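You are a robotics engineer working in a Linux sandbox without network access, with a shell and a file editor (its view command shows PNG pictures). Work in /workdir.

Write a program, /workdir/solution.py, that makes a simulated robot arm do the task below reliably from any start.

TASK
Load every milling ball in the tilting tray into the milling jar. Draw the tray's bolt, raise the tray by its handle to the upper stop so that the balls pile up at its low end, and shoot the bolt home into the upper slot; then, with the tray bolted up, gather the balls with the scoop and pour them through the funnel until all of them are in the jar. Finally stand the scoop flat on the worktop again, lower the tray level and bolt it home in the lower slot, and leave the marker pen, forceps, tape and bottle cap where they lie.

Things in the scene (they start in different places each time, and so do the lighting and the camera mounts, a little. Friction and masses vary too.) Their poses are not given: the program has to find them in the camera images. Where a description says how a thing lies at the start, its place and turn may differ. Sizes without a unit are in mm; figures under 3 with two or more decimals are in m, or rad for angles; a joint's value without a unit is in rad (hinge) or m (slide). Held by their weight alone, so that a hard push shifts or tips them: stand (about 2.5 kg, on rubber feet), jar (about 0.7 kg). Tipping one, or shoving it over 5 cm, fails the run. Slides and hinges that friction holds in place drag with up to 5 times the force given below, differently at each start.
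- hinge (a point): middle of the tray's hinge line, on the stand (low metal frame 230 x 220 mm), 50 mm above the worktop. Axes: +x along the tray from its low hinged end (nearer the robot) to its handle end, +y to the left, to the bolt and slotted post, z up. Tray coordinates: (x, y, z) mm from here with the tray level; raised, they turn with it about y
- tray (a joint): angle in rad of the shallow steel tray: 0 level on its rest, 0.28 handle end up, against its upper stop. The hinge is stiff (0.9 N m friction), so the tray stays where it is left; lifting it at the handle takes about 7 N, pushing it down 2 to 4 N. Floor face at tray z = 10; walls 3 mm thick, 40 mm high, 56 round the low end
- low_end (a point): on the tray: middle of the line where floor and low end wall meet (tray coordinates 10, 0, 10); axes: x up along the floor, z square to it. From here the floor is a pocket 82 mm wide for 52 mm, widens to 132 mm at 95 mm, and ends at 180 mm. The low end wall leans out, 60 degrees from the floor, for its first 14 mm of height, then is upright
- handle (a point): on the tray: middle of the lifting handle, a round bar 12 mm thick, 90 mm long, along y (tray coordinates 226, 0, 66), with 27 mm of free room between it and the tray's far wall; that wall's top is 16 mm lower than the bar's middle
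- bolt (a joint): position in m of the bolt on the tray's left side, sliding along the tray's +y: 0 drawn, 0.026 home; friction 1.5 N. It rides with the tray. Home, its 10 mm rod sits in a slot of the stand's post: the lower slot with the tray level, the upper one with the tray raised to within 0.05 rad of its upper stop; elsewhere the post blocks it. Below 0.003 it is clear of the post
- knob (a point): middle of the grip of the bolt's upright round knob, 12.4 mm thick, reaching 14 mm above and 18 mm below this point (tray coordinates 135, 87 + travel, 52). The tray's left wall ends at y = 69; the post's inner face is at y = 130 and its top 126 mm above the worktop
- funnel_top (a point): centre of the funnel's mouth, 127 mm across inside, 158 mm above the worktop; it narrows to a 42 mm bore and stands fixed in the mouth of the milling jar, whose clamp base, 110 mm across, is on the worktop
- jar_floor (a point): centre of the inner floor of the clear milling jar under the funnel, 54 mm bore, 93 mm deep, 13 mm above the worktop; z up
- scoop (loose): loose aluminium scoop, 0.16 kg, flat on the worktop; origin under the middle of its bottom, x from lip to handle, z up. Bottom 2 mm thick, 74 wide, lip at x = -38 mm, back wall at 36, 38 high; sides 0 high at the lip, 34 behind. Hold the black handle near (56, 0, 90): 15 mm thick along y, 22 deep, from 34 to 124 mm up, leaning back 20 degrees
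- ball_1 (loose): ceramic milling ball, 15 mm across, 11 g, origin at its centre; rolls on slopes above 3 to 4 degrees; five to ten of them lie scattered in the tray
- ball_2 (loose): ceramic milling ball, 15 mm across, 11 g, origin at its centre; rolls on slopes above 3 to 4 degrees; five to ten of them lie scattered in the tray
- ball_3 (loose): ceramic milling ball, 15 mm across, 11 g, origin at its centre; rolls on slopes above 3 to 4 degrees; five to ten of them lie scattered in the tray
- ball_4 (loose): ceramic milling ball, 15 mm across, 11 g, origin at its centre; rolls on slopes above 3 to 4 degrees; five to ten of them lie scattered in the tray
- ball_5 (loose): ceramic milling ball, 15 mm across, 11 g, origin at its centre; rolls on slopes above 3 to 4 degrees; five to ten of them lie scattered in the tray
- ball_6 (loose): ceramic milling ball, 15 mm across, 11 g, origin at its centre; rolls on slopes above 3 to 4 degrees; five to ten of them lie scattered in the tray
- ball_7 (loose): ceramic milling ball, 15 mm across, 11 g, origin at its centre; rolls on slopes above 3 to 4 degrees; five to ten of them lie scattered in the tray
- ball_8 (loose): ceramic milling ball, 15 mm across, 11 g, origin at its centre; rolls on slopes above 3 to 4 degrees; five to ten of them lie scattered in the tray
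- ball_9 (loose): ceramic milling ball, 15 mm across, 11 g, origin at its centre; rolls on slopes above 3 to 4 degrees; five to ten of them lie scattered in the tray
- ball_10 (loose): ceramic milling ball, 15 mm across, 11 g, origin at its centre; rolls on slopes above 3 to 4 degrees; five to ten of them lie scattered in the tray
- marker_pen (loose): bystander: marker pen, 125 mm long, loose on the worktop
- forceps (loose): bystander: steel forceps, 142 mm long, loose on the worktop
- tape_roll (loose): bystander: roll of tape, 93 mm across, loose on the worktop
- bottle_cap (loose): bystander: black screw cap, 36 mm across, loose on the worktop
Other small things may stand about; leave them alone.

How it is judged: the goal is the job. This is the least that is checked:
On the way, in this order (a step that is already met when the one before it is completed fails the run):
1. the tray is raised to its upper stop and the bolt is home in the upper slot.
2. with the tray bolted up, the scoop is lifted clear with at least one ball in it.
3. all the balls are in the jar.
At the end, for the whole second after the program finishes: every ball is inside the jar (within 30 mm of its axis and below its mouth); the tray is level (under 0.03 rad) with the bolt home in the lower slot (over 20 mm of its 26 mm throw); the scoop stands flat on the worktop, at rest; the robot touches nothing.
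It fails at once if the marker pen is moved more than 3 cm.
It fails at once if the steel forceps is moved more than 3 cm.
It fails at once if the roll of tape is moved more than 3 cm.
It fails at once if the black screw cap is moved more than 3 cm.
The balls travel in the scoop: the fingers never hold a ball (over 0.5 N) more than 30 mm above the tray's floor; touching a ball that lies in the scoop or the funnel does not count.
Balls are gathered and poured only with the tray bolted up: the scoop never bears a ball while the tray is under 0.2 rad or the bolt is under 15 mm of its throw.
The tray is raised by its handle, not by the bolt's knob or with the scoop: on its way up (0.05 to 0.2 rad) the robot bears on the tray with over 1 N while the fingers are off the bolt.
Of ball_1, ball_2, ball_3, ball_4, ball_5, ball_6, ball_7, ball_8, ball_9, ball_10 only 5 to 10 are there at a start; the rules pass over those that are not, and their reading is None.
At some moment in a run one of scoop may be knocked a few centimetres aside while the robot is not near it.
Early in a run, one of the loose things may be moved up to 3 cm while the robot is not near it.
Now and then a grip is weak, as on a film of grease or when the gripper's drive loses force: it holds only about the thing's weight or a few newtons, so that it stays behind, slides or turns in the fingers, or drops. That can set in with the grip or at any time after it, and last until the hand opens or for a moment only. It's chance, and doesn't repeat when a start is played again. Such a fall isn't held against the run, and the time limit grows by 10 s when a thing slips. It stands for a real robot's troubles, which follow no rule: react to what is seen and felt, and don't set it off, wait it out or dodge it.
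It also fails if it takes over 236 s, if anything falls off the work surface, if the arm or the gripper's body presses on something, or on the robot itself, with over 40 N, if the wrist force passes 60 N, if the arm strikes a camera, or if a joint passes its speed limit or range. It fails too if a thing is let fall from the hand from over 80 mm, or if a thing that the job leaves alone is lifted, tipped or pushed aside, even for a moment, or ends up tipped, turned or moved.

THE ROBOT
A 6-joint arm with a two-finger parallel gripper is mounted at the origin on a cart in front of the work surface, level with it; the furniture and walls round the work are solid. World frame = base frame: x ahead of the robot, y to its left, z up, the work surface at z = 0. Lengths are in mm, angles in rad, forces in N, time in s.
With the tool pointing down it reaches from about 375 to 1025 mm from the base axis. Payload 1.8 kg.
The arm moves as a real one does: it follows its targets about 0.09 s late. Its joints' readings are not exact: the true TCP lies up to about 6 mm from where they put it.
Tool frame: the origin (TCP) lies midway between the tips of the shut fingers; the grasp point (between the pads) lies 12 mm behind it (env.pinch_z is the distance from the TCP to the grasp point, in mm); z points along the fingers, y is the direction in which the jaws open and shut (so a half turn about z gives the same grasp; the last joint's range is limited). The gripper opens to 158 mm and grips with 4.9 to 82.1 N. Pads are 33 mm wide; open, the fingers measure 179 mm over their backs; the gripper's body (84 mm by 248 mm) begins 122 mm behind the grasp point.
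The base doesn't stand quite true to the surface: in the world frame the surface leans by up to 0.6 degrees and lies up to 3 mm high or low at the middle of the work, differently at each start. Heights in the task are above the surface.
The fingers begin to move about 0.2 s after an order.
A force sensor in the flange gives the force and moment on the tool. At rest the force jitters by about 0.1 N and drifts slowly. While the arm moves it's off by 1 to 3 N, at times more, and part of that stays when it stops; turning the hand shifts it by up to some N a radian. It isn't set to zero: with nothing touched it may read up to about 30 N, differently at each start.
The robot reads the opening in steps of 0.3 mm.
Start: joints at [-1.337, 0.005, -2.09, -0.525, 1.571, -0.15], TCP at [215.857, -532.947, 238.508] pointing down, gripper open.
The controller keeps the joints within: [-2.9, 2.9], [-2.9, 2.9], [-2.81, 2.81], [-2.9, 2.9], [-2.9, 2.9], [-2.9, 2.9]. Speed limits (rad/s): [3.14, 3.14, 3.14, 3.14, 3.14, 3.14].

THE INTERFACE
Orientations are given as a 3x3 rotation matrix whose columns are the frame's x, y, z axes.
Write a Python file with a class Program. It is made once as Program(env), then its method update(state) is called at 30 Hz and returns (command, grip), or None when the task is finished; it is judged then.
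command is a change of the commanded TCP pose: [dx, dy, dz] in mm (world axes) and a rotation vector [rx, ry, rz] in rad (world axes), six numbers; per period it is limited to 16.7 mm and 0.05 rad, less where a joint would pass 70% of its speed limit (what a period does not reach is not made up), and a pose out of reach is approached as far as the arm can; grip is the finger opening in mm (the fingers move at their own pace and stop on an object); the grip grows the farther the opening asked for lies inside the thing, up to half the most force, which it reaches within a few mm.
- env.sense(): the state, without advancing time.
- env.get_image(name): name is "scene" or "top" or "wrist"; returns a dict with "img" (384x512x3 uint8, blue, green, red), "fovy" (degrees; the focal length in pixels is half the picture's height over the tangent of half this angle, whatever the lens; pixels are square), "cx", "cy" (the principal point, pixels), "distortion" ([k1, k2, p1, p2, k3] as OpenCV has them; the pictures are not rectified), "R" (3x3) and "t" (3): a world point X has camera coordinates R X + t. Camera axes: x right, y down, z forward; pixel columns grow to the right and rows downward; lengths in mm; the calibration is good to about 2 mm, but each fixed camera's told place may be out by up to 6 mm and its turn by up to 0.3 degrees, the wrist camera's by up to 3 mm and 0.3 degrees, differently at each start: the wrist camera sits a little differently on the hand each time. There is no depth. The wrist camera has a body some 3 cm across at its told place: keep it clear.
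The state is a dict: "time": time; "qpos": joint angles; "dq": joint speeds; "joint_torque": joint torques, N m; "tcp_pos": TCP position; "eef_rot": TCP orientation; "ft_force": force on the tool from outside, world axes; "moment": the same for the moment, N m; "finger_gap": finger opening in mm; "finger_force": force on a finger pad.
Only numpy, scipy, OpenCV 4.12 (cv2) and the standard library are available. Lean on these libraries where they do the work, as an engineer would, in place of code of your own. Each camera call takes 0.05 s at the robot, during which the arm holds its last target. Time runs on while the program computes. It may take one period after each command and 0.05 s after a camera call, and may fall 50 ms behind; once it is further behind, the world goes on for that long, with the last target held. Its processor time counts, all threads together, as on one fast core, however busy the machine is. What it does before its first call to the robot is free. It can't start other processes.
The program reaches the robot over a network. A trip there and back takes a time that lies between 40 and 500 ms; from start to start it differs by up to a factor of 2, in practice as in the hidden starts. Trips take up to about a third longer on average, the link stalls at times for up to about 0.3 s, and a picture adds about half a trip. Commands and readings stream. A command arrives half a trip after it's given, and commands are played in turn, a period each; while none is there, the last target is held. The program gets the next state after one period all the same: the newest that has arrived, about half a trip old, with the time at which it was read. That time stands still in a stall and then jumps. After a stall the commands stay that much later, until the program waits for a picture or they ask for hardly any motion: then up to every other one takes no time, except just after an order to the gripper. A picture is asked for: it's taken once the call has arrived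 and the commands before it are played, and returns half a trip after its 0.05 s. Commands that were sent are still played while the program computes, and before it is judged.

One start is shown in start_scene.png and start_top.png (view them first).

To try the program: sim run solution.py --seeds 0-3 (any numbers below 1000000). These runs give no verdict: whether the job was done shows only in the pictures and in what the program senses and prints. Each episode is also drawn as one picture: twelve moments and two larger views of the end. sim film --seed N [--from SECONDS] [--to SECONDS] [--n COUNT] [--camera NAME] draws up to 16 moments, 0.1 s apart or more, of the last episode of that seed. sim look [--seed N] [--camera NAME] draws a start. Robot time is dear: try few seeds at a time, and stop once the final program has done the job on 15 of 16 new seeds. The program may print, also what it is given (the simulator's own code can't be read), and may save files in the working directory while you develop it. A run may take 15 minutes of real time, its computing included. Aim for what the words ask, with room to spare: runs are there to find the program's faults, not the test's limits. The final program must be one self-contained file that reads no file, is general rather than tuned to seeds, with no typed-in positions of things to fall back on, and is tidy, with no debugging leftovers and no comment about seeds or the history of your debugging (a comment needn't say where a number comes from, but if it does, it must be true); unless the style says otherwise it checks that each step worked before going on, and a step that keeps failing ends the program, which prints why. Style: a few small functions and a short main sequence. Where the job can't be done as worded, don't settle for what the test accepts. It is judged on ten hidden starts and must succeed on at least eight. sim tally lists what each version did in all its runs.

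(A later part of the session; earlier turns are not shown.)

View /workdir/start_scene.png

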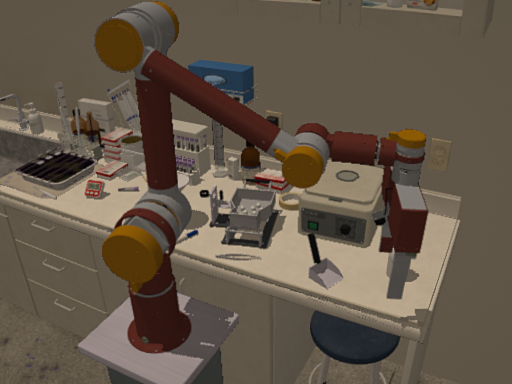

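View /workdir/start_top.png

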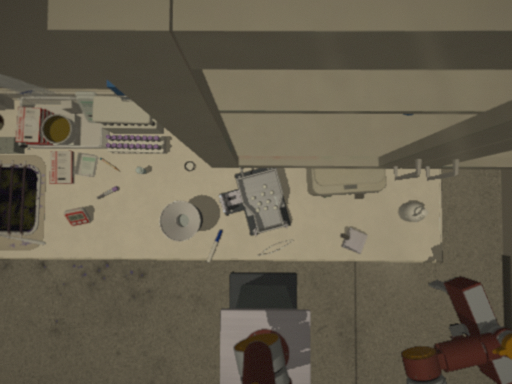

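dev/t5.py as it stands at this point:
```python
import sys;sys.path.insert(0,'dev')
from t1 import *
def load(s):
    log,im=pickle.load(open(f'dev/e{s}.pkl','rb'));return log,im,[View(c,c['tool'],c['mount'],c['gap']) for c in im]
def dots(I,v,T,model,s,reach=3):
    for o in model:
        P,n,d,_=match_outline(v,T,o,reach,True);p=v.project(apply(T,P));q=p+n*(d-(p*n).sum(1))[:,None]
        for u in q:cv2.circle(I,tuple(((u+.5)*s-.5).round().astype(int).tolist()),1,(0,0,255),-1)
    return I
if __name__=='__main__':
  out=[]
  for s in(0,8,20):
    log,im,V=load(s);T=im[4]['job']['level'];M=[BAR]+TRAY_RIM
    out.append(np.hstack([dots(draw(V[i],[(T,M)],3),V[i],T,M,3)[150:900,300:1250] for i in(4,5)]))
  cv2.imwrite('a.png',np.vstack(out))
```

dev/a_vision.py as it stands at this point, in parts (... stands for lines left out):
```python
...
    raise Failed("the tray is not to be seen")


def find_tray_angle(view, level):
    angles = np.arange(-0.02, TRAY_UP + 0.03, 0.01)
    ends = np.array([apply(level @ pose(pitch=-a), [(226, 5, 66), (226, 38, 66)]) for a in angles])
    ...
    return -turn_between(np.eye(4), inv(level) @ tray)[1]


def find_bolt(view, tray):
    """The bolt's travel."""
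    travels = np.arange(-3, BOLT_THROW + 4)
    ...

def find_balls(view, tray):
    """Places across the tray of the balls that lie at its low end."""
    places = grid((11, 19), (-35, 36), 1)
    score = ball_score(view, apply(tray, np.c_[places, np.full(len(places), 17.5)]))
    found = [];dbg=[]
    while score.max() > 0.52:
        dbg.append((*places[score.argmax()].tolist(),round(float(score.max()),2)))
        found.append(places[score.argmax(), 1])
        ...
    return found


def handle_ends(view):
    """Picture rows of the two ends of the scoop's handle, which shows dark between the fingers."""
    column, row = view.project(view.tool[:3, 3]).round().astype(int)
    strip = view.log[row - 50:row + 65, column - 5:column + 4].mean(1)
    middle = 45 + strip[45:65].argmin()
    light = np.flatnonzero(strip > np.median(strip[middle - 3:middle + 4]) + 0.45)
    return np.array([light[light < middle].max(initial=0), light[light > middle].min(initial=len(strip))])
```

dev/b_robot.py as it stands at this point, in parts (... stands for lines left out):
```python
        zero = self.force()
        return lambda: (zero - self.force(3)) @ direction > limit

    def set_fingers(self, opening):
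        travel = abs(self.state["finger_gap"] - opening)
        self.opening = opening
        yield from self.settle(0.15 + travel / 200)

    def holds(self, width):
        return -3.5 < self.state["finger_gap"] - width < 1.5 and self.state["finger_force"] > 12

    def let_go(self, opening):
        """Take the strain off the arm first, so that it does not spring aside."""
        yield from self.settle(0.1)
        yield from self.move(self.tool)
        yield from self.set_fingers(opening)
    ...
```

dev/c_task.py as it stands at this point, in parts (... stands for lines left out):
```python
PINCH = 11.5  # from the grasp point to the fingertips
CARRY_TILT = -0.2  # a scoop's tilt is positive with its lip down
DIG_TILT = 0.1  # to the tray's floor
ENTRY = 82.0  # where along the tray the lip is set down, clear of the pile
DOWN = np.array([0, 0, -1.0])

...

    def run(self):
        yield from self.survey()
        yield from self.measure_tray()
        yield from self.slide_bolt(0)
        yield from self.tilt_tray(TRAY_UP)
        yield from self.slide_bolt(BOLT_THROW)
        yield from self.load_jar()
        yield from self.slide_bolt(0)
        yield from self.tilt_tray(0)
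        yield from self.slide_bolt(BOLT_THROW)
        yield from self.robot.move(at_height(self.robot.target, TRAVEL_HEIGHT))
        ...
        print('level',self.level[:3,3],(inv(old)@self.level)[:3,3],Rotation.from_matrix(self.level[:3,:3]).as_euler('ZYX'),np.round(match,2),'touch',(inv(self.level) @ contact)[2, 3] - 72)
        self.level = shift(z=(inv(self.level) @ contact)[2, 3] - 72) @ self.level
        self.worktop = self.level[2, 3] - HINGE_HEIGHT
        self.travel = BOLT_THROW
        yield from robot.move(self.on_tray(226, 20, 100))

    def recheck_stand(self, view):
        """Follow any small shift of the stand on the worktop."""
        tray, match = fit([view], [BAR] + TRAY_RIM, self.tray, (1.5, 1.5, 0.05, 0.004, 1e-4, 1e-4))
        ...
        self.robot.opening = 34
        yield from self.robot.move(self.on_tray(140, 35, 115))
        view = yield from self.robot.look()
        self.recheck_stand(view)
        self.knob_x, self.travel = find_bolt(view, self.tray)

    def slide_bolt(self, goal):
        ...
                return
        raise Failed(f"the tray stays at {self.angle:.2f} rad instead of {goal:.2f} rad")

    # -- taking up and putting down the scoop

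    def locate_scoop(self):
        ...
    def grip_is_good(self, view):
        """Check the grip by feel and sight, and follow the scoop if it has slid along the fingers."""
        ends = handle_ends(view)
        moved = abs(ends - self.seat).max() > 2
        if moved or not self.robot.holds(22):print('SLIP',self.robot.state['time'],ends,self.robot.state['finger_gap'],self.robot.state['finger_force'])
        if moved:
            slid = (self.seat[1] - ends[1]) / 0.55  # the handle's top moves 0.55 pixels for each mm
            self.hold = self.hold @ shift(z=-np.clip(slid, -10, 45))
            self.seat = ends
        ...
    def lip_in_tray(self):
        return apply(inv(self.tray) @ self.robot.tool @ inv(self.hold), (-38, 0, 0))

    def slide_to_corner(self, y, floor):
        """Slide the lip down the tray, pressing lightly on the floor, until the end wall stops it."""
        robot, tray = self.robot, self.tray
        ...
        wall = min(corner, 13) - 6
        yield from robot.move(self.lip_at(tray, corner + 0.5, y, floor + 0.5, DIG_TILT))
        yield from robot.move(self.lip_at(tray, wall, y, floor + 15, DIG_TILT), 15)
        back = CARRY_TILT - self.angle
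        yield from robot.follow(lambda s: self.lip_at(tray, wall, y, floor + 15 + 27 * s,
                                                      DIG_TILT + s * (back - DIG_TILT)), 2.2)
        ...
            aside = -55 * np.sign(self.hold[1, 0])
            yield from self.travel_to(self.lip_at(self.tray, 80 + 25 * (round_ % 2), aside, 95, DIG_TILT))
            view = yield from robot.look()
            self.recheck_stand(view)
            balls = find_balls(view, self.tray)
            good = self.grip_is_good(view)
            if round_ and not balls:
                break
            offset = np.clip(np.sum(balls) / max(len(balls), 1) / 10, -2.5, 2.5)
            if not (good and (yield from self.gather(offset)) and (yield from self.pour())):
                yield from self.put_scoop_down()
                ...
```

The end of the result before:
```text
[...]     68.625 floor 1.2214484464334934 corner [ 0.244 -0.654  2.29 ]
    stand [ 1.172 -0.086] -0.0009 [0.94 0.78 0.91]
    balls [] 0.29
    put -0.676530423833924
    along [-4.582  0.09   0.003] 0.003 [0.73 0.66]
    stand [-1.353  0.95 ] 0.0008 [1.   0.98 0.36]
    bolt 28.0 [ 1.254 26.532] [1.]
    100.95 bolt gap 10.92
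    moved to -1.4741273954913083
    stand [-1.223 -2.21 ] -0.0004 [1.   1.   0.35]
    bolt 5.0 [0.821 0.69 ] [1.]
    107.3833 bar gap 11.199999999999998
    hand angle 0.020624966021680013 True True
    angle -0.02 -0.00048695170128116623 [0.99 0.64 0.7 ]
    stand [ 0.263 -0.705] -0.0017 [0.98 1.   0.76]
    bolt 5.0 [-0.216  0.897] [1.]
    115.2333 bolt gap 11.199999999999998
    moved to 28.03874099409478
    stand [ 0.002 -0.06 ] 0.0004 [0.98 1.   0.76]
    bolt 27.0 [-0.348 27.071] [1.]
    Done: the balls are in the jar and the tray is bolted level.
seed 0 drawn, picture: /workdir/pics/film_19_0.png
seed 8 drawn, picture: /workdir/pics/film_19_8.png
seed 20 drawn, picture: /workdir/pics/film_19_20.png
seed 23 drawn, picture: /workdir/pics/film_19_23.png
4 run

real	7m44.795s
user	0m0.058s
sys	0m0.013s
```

```bash
cd /workdir; python3 dev/plot.py e8 64 145; cp a.png c.png; python3 dev/plot.py e0 62 76; cat > dev/t8.py <<'E'
import sys;sys.path.insert(0,'dev')
from t5 import *
out=[]
for s in(23,0,8,20):
    log,im,V=load(s);ids=[i for i in range(len(V)) if 20<im[i]['gap']<24][:9]
    F=np.array([l[0]['ft_force'] for l in log]);t=np.array([l[0]['time'] for l in log]);R=np.array([l[0]['eef_rot'] for l in log]);Ft=np.einsum('nji,nj->ni',R,F);n=norm(Ft-Ft[0],axis=1);print(s,t[n.argmax()],n.max(),sorted(set(t[n>22].round())))
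    row=[cv2.resize((255*(V[i].colour[160:280,235:305]/255)**.5).astype('uint8'),None,fx=3,fy=3,interpolation=cv2.INTER_CUBIC) for i in ids]
    out.append(np.hstack(row+[row[0]*0]*(9-len(row))))
cv2.imwrite('b.png',np.vstack(out))
E
python3 dev/t8.py
```

View /workdir/a.png

View /workdir/b.png

View /workdir/c.png

```text
23 14.7583 44.12492402530581 [3.0, 4.0, 5.0, 6.0, 7.0, 8.0, 10.0, 11.0, 12.0, 13.0, 14.0, 15.0, 16.0, 17.0, 18.0, 19.0, 20.0, 21.0, 22.0, 23.0, 24.0, 25.0, 26.0, 27.0, 28.0, 29.0, 30.0, 31.0, 32.0, 33.0, 34.0, 35.0, 36.0, 37.0, 38.0, 39.0, 40.0, 46.0, 107.0, 108.0, 109.0, 110.0, 111.0, 112.0, 113.0, 114.0, 115.0, 116.0, 139.0, 140.0, 141.0, 142.0, 143.0, 144.0, 145.0, 146.0, 147.0, 148.0, 171.0, 172.0, 173.0, 174.0, 175.0, 176.0, 177.0, 178.0, 179.0, 180.0, 193.0, 194.0, 195.0, 196.0, 197.0, 198.0, 199.0, 200.0, 201.0, 202.0, 218.0, 219.0]
0 173.4917 42.013667114164285 [158.0, 159.0, 160.0, 163.0, 164.0, 165.0, 168.0, 169.0, 173.0, 174.0]
8 140.4417 36.15415065378152 [20.0, 72.0, 133.0, 139.0, 140.0, 141.0]
20 38.9417 36.31219578913277 [6.0, 10.0, 11.0, 12.0, 13.0, 14.0, 15.0, 16.0, 17.0, 18.0, 19.0, 20.0, 21.0, 22.0, 23.0, 24.0, 25.0, 26.0, 27.0, 28.0, 29.0, 30.0, 31.0, 32.0, 33.0, 34.0, 35.0, 36.0, 37.0, 38.0, 39.0, 40.0, 41.0, 42.0, 43.0, 44.0, 45.0, 46.0, 47.0, 48.0, 49.0, 50.0, 51.0, 59.0, 60.0, 61.0, 62.0, 63.0, 64.0, 65.0, 66.0, 67.0, 68.0, 69.0, 70.0, 71.0, 72.0, 73.0, 74.0, 75.0, 76.0, 77.0, 78.0, 79.0, 80.0, 81.0, 82.0, 83.0, 84.0, 85.0, 86.0, 87.0, 88.0, 97.0, 98.0, 99.0, 100.0, 101.0, 102.0, 103.0, 104.0, 105.0, 106.0, 107.0, 108.0, 109.0, 110.0, 111.0, 112.0, 113.0, 114.0, 115.0, 116.0, 117.0, 118.0, 119.0, 120.0, 121.0]
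```

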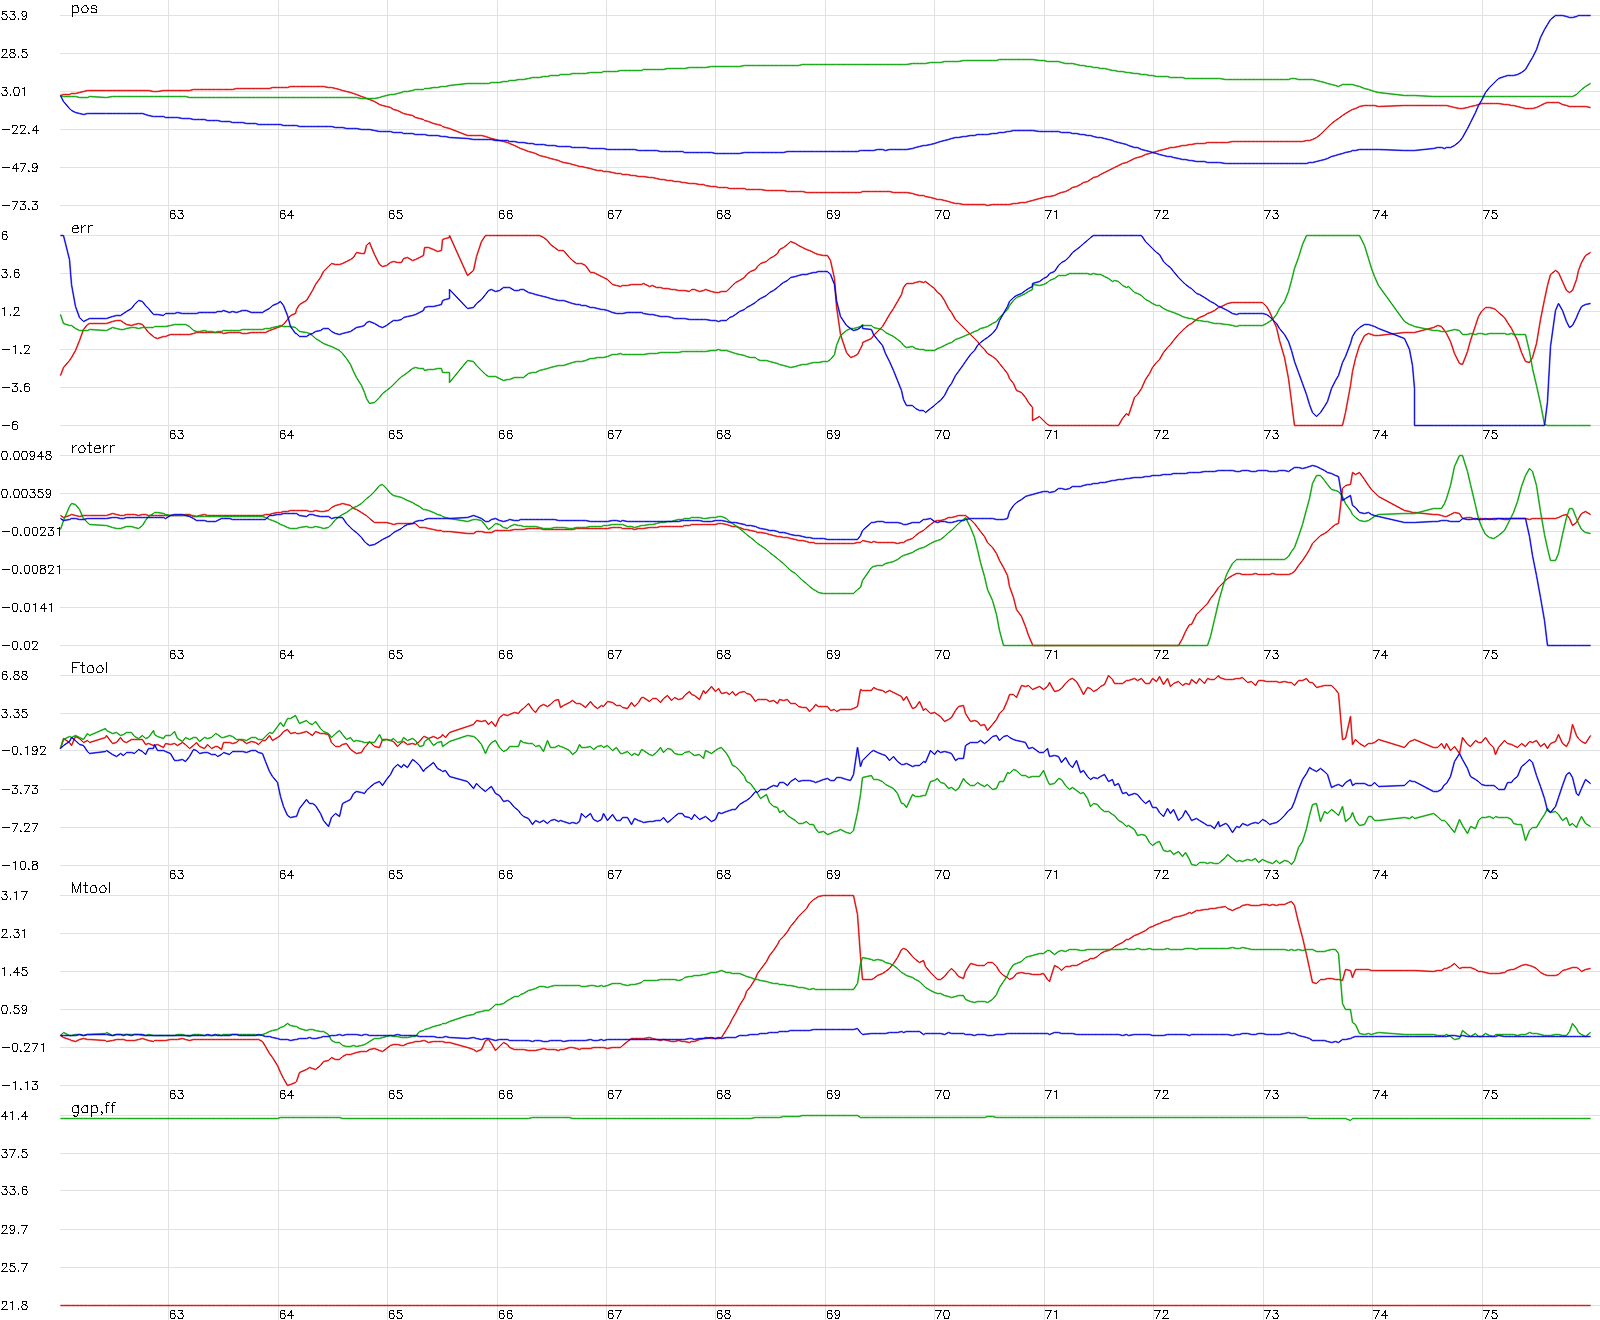

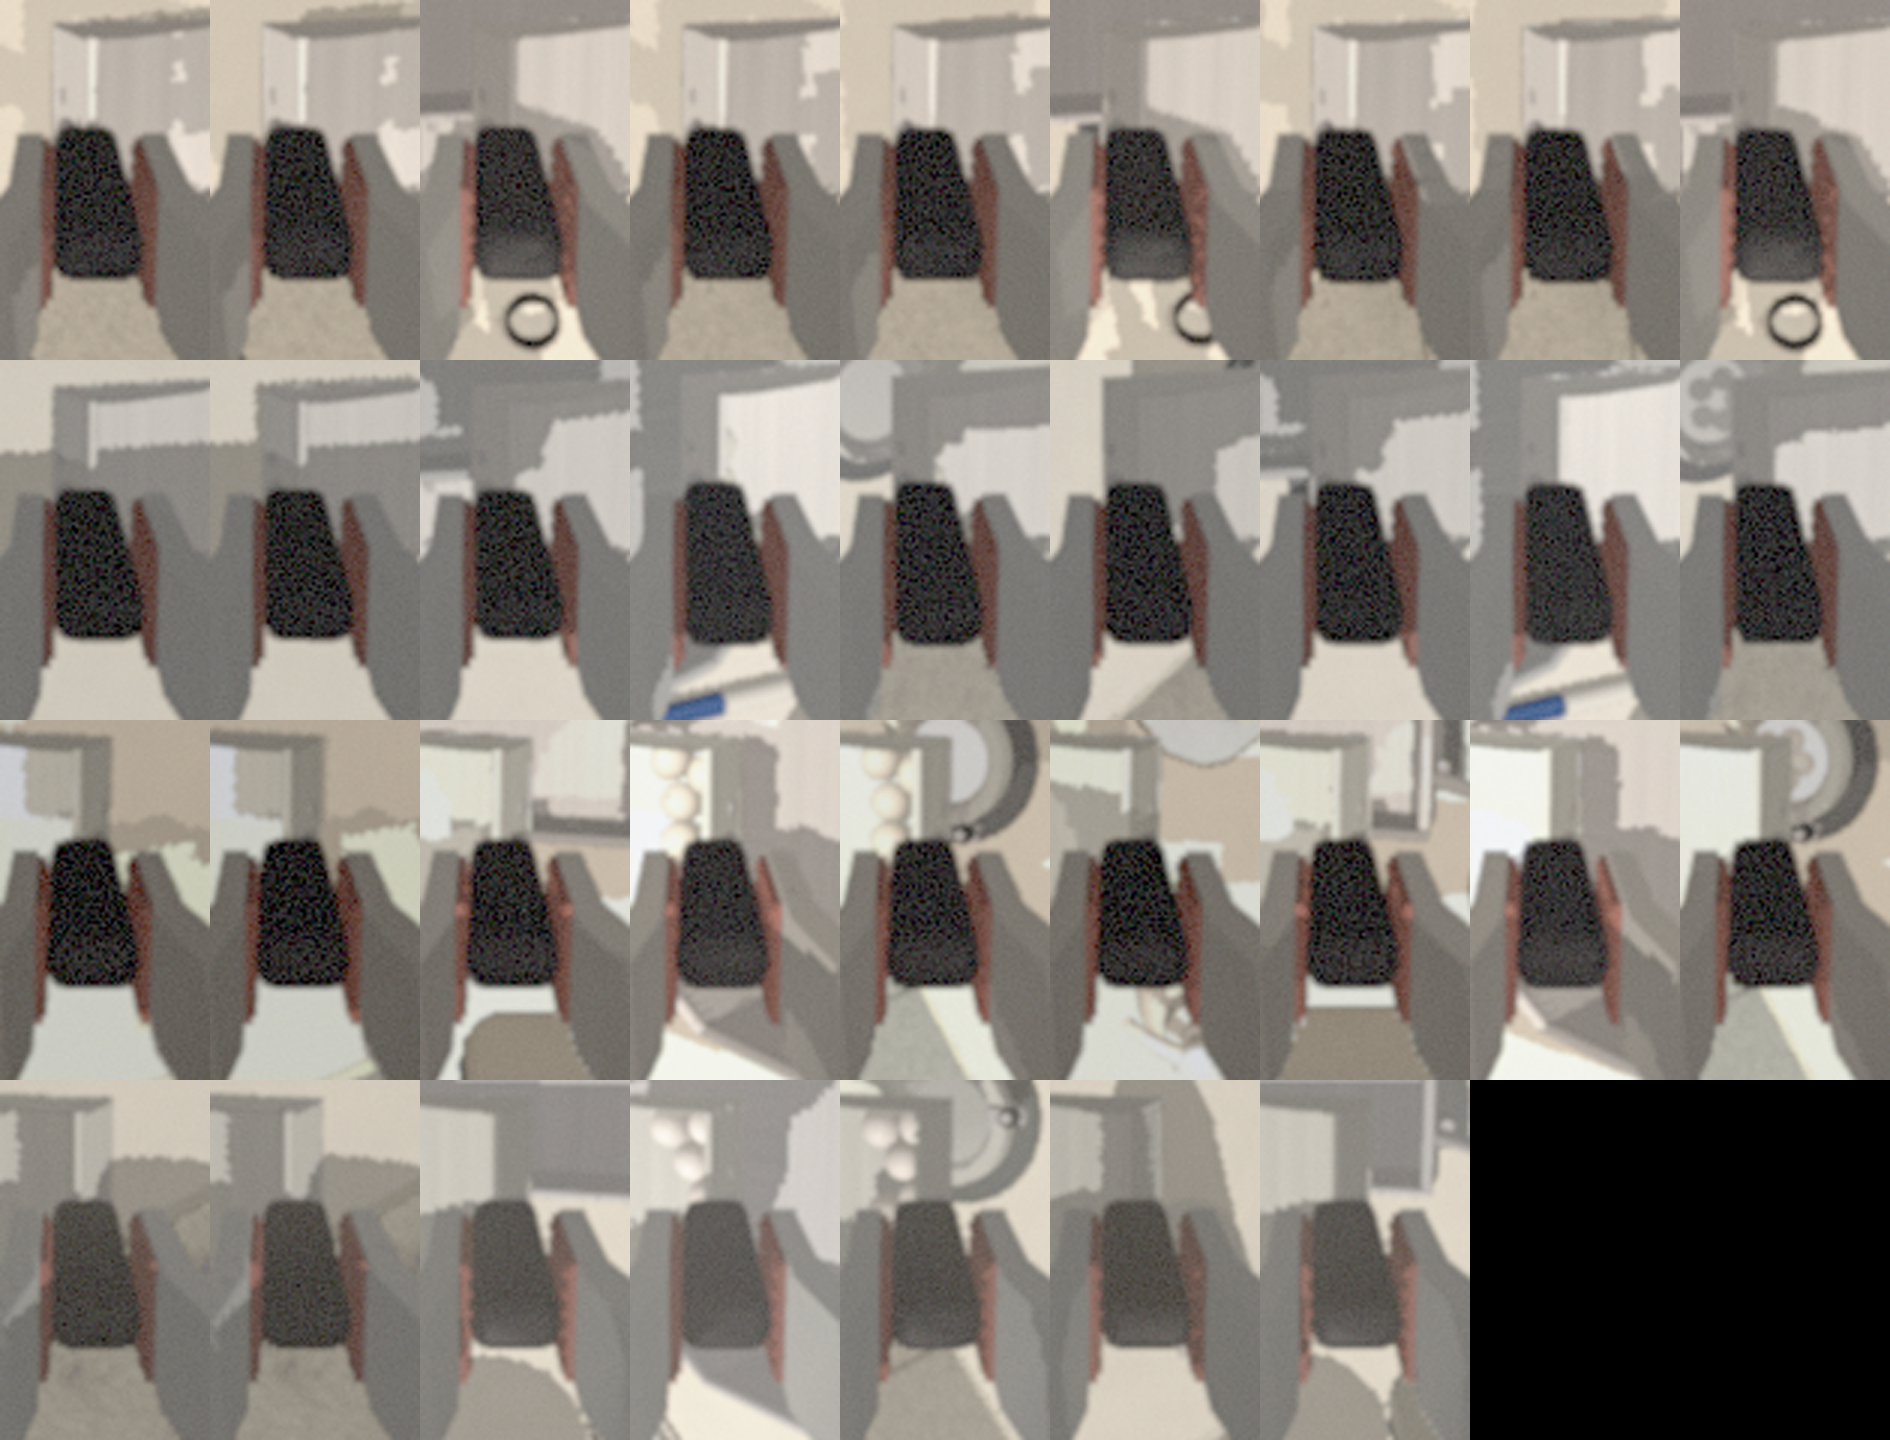

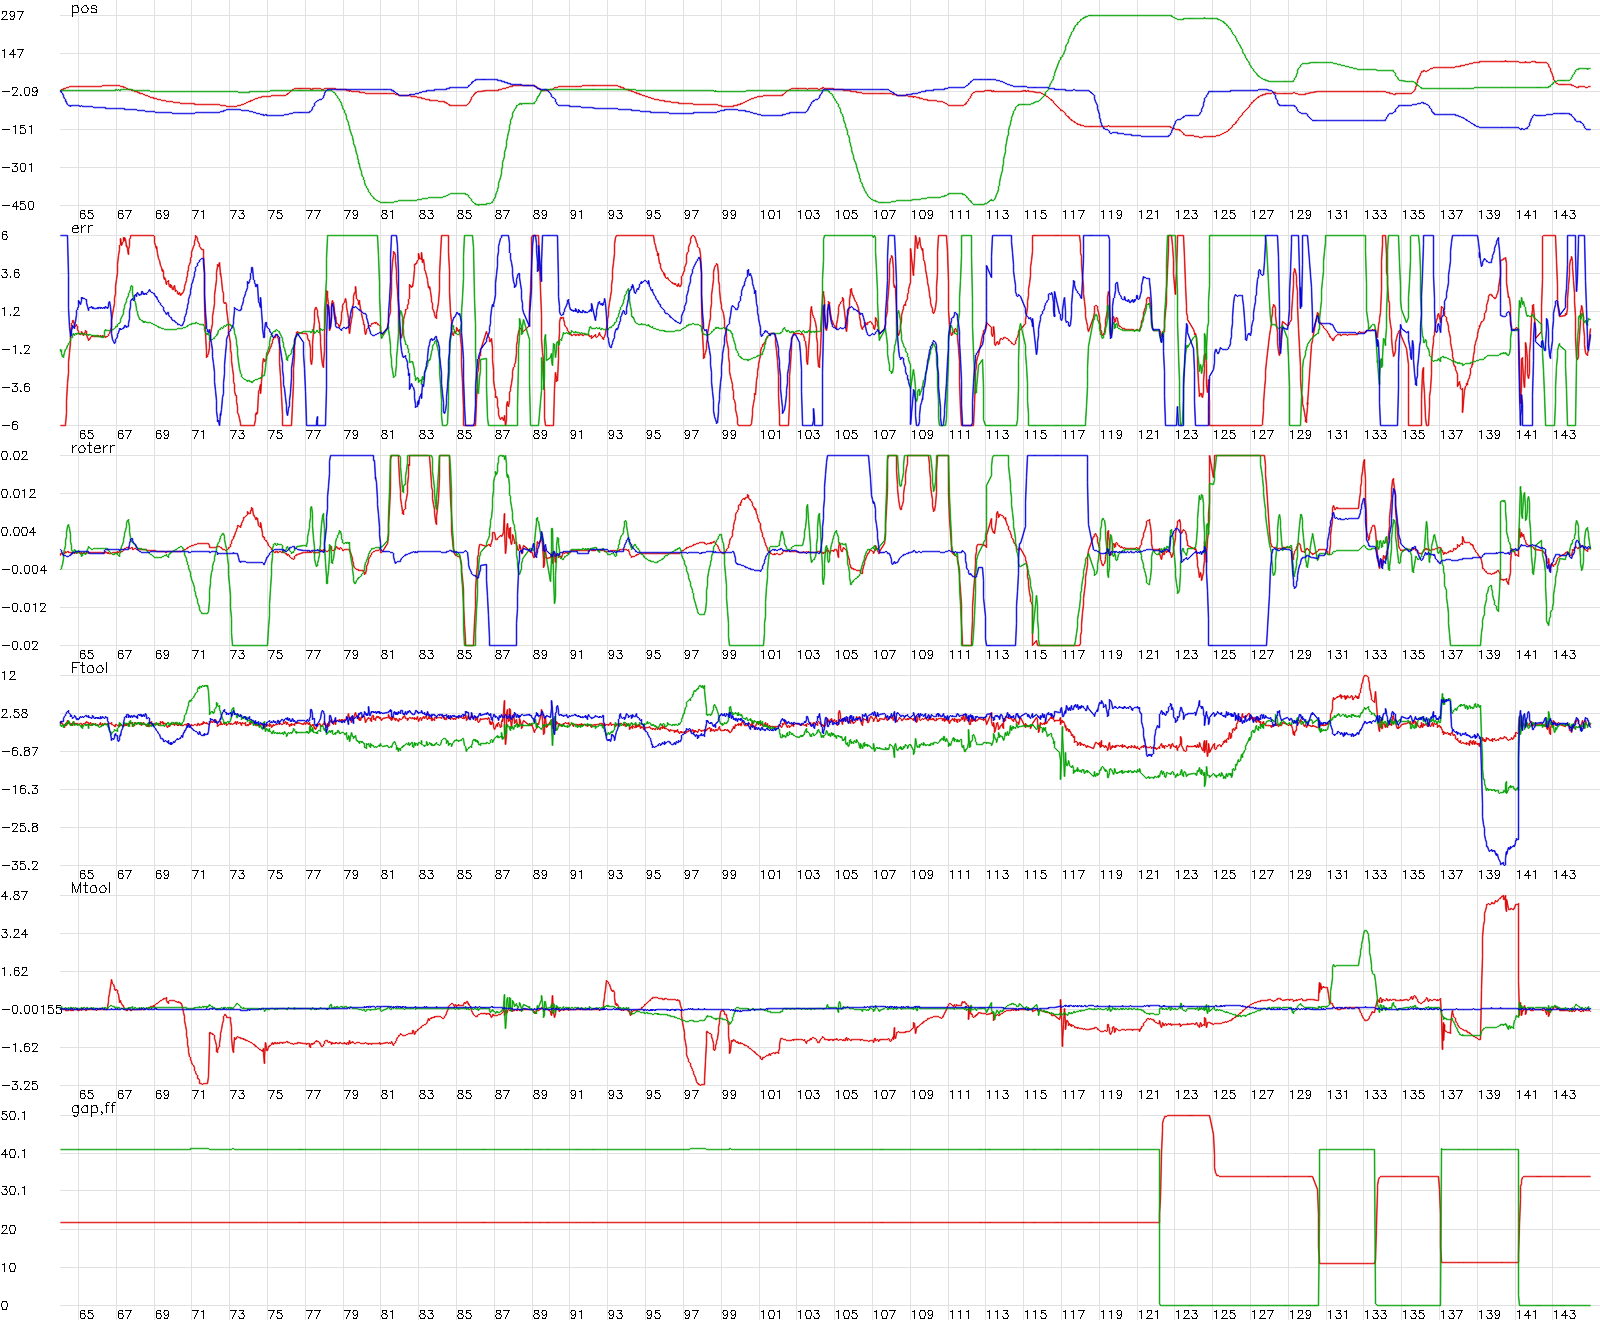

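```bash
cd /workdir; python3 - <<'E'
s=open('dev/a_vision.py').read()
a=s.index('def find_tray_angle');b=s.index('def find_bolt')
s=s[:a]+'''def track_tray(view, level, angles, doubt):
    """The tray's level pose and its angle, for a stand that may have slid by `doubt` mm."""
    def attempt(angle, swing):
        spread = (doubt, 2, 0.05, 0.004, swing, 1e-4)
        tray, match = fit([view], [BAR] + TRAY_RIM, level @ pose(pitch=-angle), spread, (6, 4, 3, 2))
        return 2 * match[0] + match[1] + match[2], tray, -turn_between(np.eye(4), inv(level) @ tray)[1]

    for angle in angles:
        merit, tray, angle = attempt(angle, 0.05)
        raw=angle
        if not 0 <= angle <= TRAY_UP:
            merit, tray, angle = attempt(np.clip(angle, 0, TRAY_UP), 1e-5)
        print('track',round(raw,3),(inv(level)@tray)[:3,3],round(heading(inv(level)@tray),4),round(merit,2))
        if merit > 2.6:
            return tray @ pose(pitch=angle), angle
    raise Failed("the tray is not where it was")


'''+s[b:]
s=s.replace("grid((11, 19), (-35, 36), 1)","grid((10, 18), (-35, 36), 1)").replace("score.max() > 0.52","score.max() > 0.58")
a=s.index('def handle_ends')
s=s[:a]+'''def handle_ends(view):
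    """How many rows from the fingertips the ends of the scoop's handle show between the fingers."""
    column, row = view.project(view.tool[:3, 3]).round().astype(int)
    strip = view.log[:, column - 5:column + 4].mean(1)
    ends = []
    for rows in (np.arange(row - 6, row - 60, -1), np.arange(row - 6, row + 60)):
        rise = strip[rows[2:]] - strip[rows[:-2]]
        peaks = np.flatnonzero((rise[:-1] > 0.22) & (rise[:-1] > rise[1:]))
        ends.append(rows[peaks[0] + 1 if len(peaks) else -1] - row)
    return np.array(ends)
'''
open('dev/a_vision.py','w').write(s)

s=open('dev/b_robot.py').read()
a=s.index('    def set_fingers');b=s.index('    def holds')
s=s[:a]+'''    def set_fingers(self, opening):
        """Order an opening and wait until the fingers are there or have closed on something."""
        closing = opening < self.state["finger_gap"]
        self.opening = opening
        for _ in range(round((self.delay + 1.2) / PERIOD)):
            yield self.command(self.target)
            if abs(self.state["finger_gap"] - opening) < 2 or closing and self.state["finger_force"] > 4:
                break
        yield from self.wait(0.15)

'''+s[b:]
open('dev/b_robot.py','w').write(s)

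s=open('dev/c_task.py').read()
a=s.index('    def recheck_stand');b=s.index('    # -- taking up')
s=s[:a]+'''    def look_at_tray(self, angles=()):
        """Measure the stand's place, the tray's angle and the bolt's travel."""
        robot = self.robot
        robot.opening = 34
        station = self.on_tray(140, 35, 115)
        if norm((station - robot.target)[:2, 3]) > 150:
            yield from self.travel_to(station)
        else:
            yield from robot.move(station)
        view = yield from robot.look()
        self.level, self.angle = track_tray(view, self.level, (self.angle, *angles), 2)
        self.knob_x, self.travel = find_bolt(view, self.tray)

    def push_bolt(self, way, stroke):
        """Most of the stroke briskly, the rest by feel, since the stand slides at little more force."""
        robot = self.robot
        start, blocked = robot.target, robot.resisted(way, 14)

        def left():
            return stroke - (robot.tool - start)[:3, 3] @ way

        yield from robot.creep(lambda s: shift(*way * (stroke + 8) * s) @ start, (stroke + 8) / 18,
                               lambda: blocked() or left() < 3 + 18 * robot.delay)
        yield from robot.settle(0.05)
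        print('left',left(),robot.force()@way)
        if not blocked():
            r=yield from robot.touch(way, np.clip(left(), 0, 8) + 2, 2, 6)
            print('left',left(),r is not None)

    def slide_bolt(self, goal):
        robot = self.robot
        for _ in range(TRIES):
            # Only the knob's top is gripped, off centre: the pads clear the wall and the post.
            place = (135 + self.knob_x, 82 + self.travel)
            yield from robot.move(self.on_tray(*place, 85))
            yield from robot.move(self.on_tray(*place, 54), 60)
            yield from robot.set_fingers(5)
            yield from self.push_bolt(self.tray[:3, 1] * (1 if goal else -1), abs(goal - self.travel))
            yield from robot.let_go(34)
            yield from robot.move(robot.target @ shift(z=-30))
            yield from self.look_at_tray()
            if self.travel > BOLT_THROW - 3.5 if goal else self.travel < 2:
                return
            if goal and self.travel < 8 and 0.01 < self.angle < TRAY_UP - 0.02:  # the post is in the way
                yield from self.tilt_tray(TRAY_UP if self.angle > TRAY_UP / 2 else 0)
        raise Failed(f"the bolt stays at {self.travel:.0f} mm instead of {goal:.0f} mm")

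    def tilt_tray(self, goal):
        robot = self.robot
        way = 1 if goal else -1

        def hand(angle):
            return self.level @ pose(pitch=-angle) @ shift(226, 0, 52) @ HAND_ON_TRAY

        def hand_angle():
            x, _, z = (inv(self.level) @ robot.tool)[:3, 3]
            return np.arctan2(z, x) - np.arctan2(52, 226)

        for _ in range(TRIES):
            yield from robot.move(self.on_tray(226, 0, 100))
            yield from robot.move(hand(self.angle), 70)
            yield from robot.set_fingers(5)
            start = self.angle
            near = start + way * max(way * (goal - start) - 0.025, 0)
            yield from robot.follow(lambda s: hand(start + s * (near - start)), abs(near - start) / 0.12)
            yield from robot.settle(0.1)
            at_stop = robot.resisted(way * (self.level @ pose(pitch=-goal))[:3, 2], 2)
            yield from robot.creep(lambda s: hand(near + way * 0.07 * s), 3.2,
                                   lambda: at_stop() or way * (hand_angle() - goal) > 0.012)
            print('hand angle',hand_angle(),at_stop())
            yield from robot.move(hand(hand_angle()))
            yield from robot.let_go(34)
            yield from robot.move(robot.target @ shift(z=-45))
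            self.angle = goal
            yield from self.look_at_tray(np.linspace(goal, start, 6)[1:])
            if abs(self.angle - goal) < 0.02:
                return
        raise Failed(f"the tray stays at {self.angle:.2f} rad instead of {goal:.2f} rad")

'''+s[b:]
s=s.replace("""        self.travel = BOLT_THROW
        yield from robot.move(self.on_tray(226, 20, 100))
""","""        yield from robot.move(self.on_tray(226, 20, 100))
""")
s=s.replace("""        yield from self.measure_tray()
""","""        yield from self.measure_tray()
        yield from self.look_at_tray()
""").replace("""        yield from self.load_jar()
""","""        yield from self.load_jar()
        yield from self.look_at_tray((TRAY_UP - 0.05,))
""")
s=s.replace("""        moved = abs(ends - self.seat).max() > 2
""","""        low, top = ends - self.seat
        moved = abs(low) > 3 or top < -3 or (top > 3 and low > 1)  # against a dark ground the top is lost
""").replace("slid = (self.seat[1] - ends[1]) / 0.55","slid = -top / 0.55")
a=s.index('    def slide_to_corner');b=s.index('        back = CARRY_TILT')
s=s[:a]+'''    def slide_to_corner(self, y, floor, unloaded):
        """Slide the lip down to the end wall, pressing lightly on the floor and yielding to the sides."""
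        robot, tray = self.robot, self.tray
        x, z = ENTRY, floor
        while x > -2:
            ahead, side, lift = (robot.force(3) - unloaded) @ tray[:3, :3]
            if robot.stale < 2:
                if x < 22 and ahead > 4:
                    break
                x -= PERIOD * np.interp(x, (16, 32, ENTRY - 8, ENTRY), (8, 28, 28, 8))
                y = np.clip(y + 0.5 * PERIOD * (side - np.clip(side, -1.5, 1.5)), -5, 5)
                z = np.clip(z + 0.25 * PERIOD * (lift - 2), floor - 3, floor + 4)
            yield robot.command(self.lip_at(tray, x, y, z, DIG_TILT))
        yield from robot.settle(0.1)
        return y

    def gather(self, y):
        """Slide the lip under the pile, then up the end wall until the balls have rolled back."""
        robot, tray = self.robot, self.tray
        yield from robot.move(self.lip_at(tray, ENTRY + 15, y, 85, DIG_TILT))
        yield from robot.move(self.lip_at(tray, ENTRY, y, 16, DIG_TILT), 90)
        yield from robot.settle()
        unloaded = robot.force()
        if (yield from robot.touch(-tray[:3, 2], 16, 1.8, 4)) is None:
            yield from robot.move(self.lip_at(tray, ENTRY + 15, y, 85, DIG_TILT))
            return False
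        touched = self.lip_in_tray()[2]
        yield from robot.move(self.lip_at(tray, ENTRY, y, touched, DIG_TILT))
        y0=y
        y = yield from self.slide_to_corner(y, touched, unloaded)
        corner, _, floor = self.lip_in_tray()
        print(robot.state['time'],'floor',touched-10,'y',y0,y,'corner',self.lip_in_tray()-(10,y,10))
        wall = min(corner, 13) - 5
        yield from robot.move(self.lip_at(tray, corner + 0.5, y, floor + 0.5, DIG_TILT))
        yield from robot.move(self.lip_at(tray, wall, y, floor + 15, DIG_TILT), 15)
'''+s[b:]
s=s.replace("ENTRY = 82.0","ENTRY = 74.0")
s=s.replace("            self.recheck_stand(view)\n","            self.level, self.angle = track_tray(view, self.level, (self.angle, TRAY_UP - 0.05), 0.7)\n")
s=s.replace("offset = np.clip(np.sum(balls) / max(len(balls), 1) / 10, -2.5, 2.5)","offset = np.clip(np.mean(balls) / 10, -2.5, 2.5) if round_ else 0.0")
open('dev/c_task.py','w').write(s)
E
cat > dev/t9.py <<'E'
import sys;sys.path.insert(0,'dev')
from t5 import *
F=[]
for s in(0,8,20,23):
    log,im,V=load(s);print('--',s,[handle_ends(v).tolist() for i,v in enumerate(V) if 20<im[i]['gap']<24])
    level=im[6]['job']['level']
    for i in range(6,len(V)):
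        j=im[i]['job'];L=(inv(j['level']@pose(pitch=-j['angle']))@im[i]['tool'])[:3,3]
        b=norm(L-(140,35,115))<5;sc=im[i]['gap']<24 and abs(L[2]-185)<15 and L[0]>140 and abs(abs(L[1])-55)<8
        if (b or sc) and im[i]['time']<180:
            print(round(im[i]['time']),'bolt' if b else 'scoop',j['angle'].round(2),end=' ');level,a=track_tray(V[i],level,(j['angle'],.23),2 if b else .7)
            if sc:find_balls(V[i],level@pose(pitch=-a))
        if 'funnel' in j and norm((im[i]['tool']-j['funnel'])[:2,3])<150 and im[i]['gap']>20 and im[i]['tool'][2,3]>310:F.append(cv2.resize(im[i]['img'][110:270,140:400],None,fx=2,fy=2,interpolation=cv2.INTER_CUBIC))
print(len(F));F+=[F[0]*0]*(-len(F)%3);cv2.imwrite('a.png',np.vstack([np.hstack(F[i:i+3]) for i in range(0,len(F),3)]))
E
python3 dev/t9.py
```

View /workdir/a.png

```text
-- 0 [[-19, 30], [-19, 30], [-18, 30], [-21, 32], [-21, 32], [-21, 31], [-21, 31], [-20, 32], [-20, 31], [-21, 31], [-20, 31], [-20, 32], [-20, 31], [-21, 31], [-20, 31]]
16 bolt 0.0 track 0.004 [ 0.02  -0.202 -0.001] -0.0006 3.53
22 bolt 0.0 track 0.003 [-1.159 -1.055  0.   ] 0.0007 3.49
32 bolt 0.28 track 0.288 [-1.131 -0.825 -0.324] -0.0017 3.37
38 bolt 0.28 track 0.33 [0.016 0.402 0.002] -0.0007 3.33
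61 scoop 0.28 track 0.249 [ 0.375 -0.273  0.107] -0.0009 3.47
balls [(14, 33, 0.67)] 0.51
86 scoop 0.28 track 0.241 [0.231 0.199 0.064] -0.0017 3.44
balls [(14, -29, 1.0)] 0.21
111 scoop 0.28 track 0.233 [0.194 0.04  0.054] -0.0003 3.61
balls [] 0.57
137 scoop 0.28 track 0.223 [0.154 0.101 0.042] -0.0008 3.44
balls [] 0.22
148 bolt 0.28 track 0.296 [-2.033  1.192 -0.582] -0.0005 3.27
154 bolt 0.28 track 0.295 [-0.563 -0.369 -0.159] -0.0012 3.33
-- 8 [[-21, 27], [-21, 27], [-21, 27], [-21, 27], [-21, 27], [-21, 27], [-21, 27], [-21, 27], [-21, 27], [-21, 27], [-21, 27]]
16 bolt 0.0 track 0.007 [0.088 0.581 0.001] 0.0018 3.38
22 bolt 0.0 track 0.007 [ 0.038 -0.172  0.001] 0.0012 3.43
32 bolt 0.28 track 0.288 [ 0.102 -0.039  0.033] -0.0001 3.5
38 bolt 0.28 track 0.29 [-0.862  0.981 -0.244] 0.0004 3.61
63 scoop 0.28 track 0.279 [ 0.086 -0.802  0.026] -0.0002 3.84
balls [(13, -34, 1.0), (12, -2, 1.0), (12, 13, 1.0), (12, -19, 1.0), (12, 32, 0.93)] -1.0
89 scoop 0.28 track 0.265 [-0.019  0.073 -0.005] -0.0004 3.74
balls [] 0.33
115 scoop 0.28 track 0.248 [ 0.165 -0.058  0.048] 0.0003 3.8
balls [] 0.36
129 bolt 0.28 track 0.26 [-0.099  1.048 -0.029] 0.0004 3.64
135 bolt 0.28 track 0.253 [-0.023 -0.089 -0.006] 0.0006 3.51
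144 bolt 0 track 0.009 [-0.544 -0.389  0.001] 0.0013 3.56
150 bolt 0 track 0.009 [-0.415  0.702  0.001] 0.0011 3.47
-- 20 [[-21, 28], [-21, 28], [-21, 28], [-21, 28], [-21, 28], [-21, 28], [-21, 28]]
16 bolt 0.0 track -0.002 [ 0.184 -0.23  -0.001] -0.0015 3.65
22 bolt 0.0 track -0.001 [-1.782 -2.976 -0.001] -0.0019 3.75
31 bolt 0.28 track 0.275 [-1.672 -0.47  -0.482] -0.0015 3.63
37 bolt 0.28 track 0.268 [-0.005  0.062 -0.002] -0.0006 3.59
61 scoop 0.28 track 0.28 [ 0.065 -0.259  0.017] -0.0004 3.72
balls [(14, 32, 1.0), (14, -20, 0.97), (13, 8, 0.94), (15, -5, 0.86)] 0.04
86 scoop 0.28 track 0.263 [ 0.061 -0.032  0.015] -0.0008 3.71
balls [] 0.19
99 bolt 0.28 track 0.254 [-0.07   0.554 -0.021] -0.001 3.45
105 bolt 0.28 track 0.256 [-1.217 -2.272 -0.35 ] -0.0002 3.71
114 bolt 0 track 0.004 [ 0.269 -0.192 -0.   ] -0.0003 3.77
120 bolt 0 track 0.004 [ 0.001 -0.105  0.   ] 0.0009 3.76
-- 23 [[-19, 30], [-19, 30], [-20, 30], [-19, 30], [-19, 30], [-19, 15], [-18, 31], [-18, 31], [-19, 31], [-19, 30], [-19, 30], [-20, 31], [-19, 31], [-22, 26], [-18, 31], [-19, 31], [-19, 32]]
16 bolt 0.0 track 0.009 [ 0.355 -0.232  0.   ] 0.0011 3.61
22 bolt 0.0 track 0.01 [-0.623 -1.743 -0.   ] -0.0006 3.54
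31 bolt 0.28 track 0.292 [-2.049 -0.747 -0.586] -0.0037 3.35
38 bolt 0.28 track 0.27 [0.041 0.313 0.011] -0.0018 3.46
61 scoop 0.28 track 0.27 [ 0.243 -0.082  0.071] -0.0027 3.82
balls [(13, -3, 1.0), (13, 17, 1.0), (13, 34, 1.0), (12, -31, 0.99), (12, -17, 0.96)] -1.0
93 scoop 0.28 track 0.271 [0.103 0.188 0.031] -0.002 3.7
balls [(13, -4, 1.0), (13, 17, 1.0), (12, 34, 1.0), (12, -31, 0.99), (12, -17, 0.94)] -1.0
124 scoop 0.28 track 0.273 [0.069 0.108 0.021] -0.0009 3.89
balls [(13, -4, 1.0), (13, 16, 1.0), (13, 34, 1.0), (12, -31, 1.0), (12, -17, 0.94)] -1.0
156 scoop 0.28 track 0.273 [0.058 0.078 0.018] -0.0015 3.76
balls [(12, -31, 1.0), (13, -4, 1.0), (13, 16, 1.0), (12, 34, 1.0), (11, -17, 0.94)] -1.0
3
```

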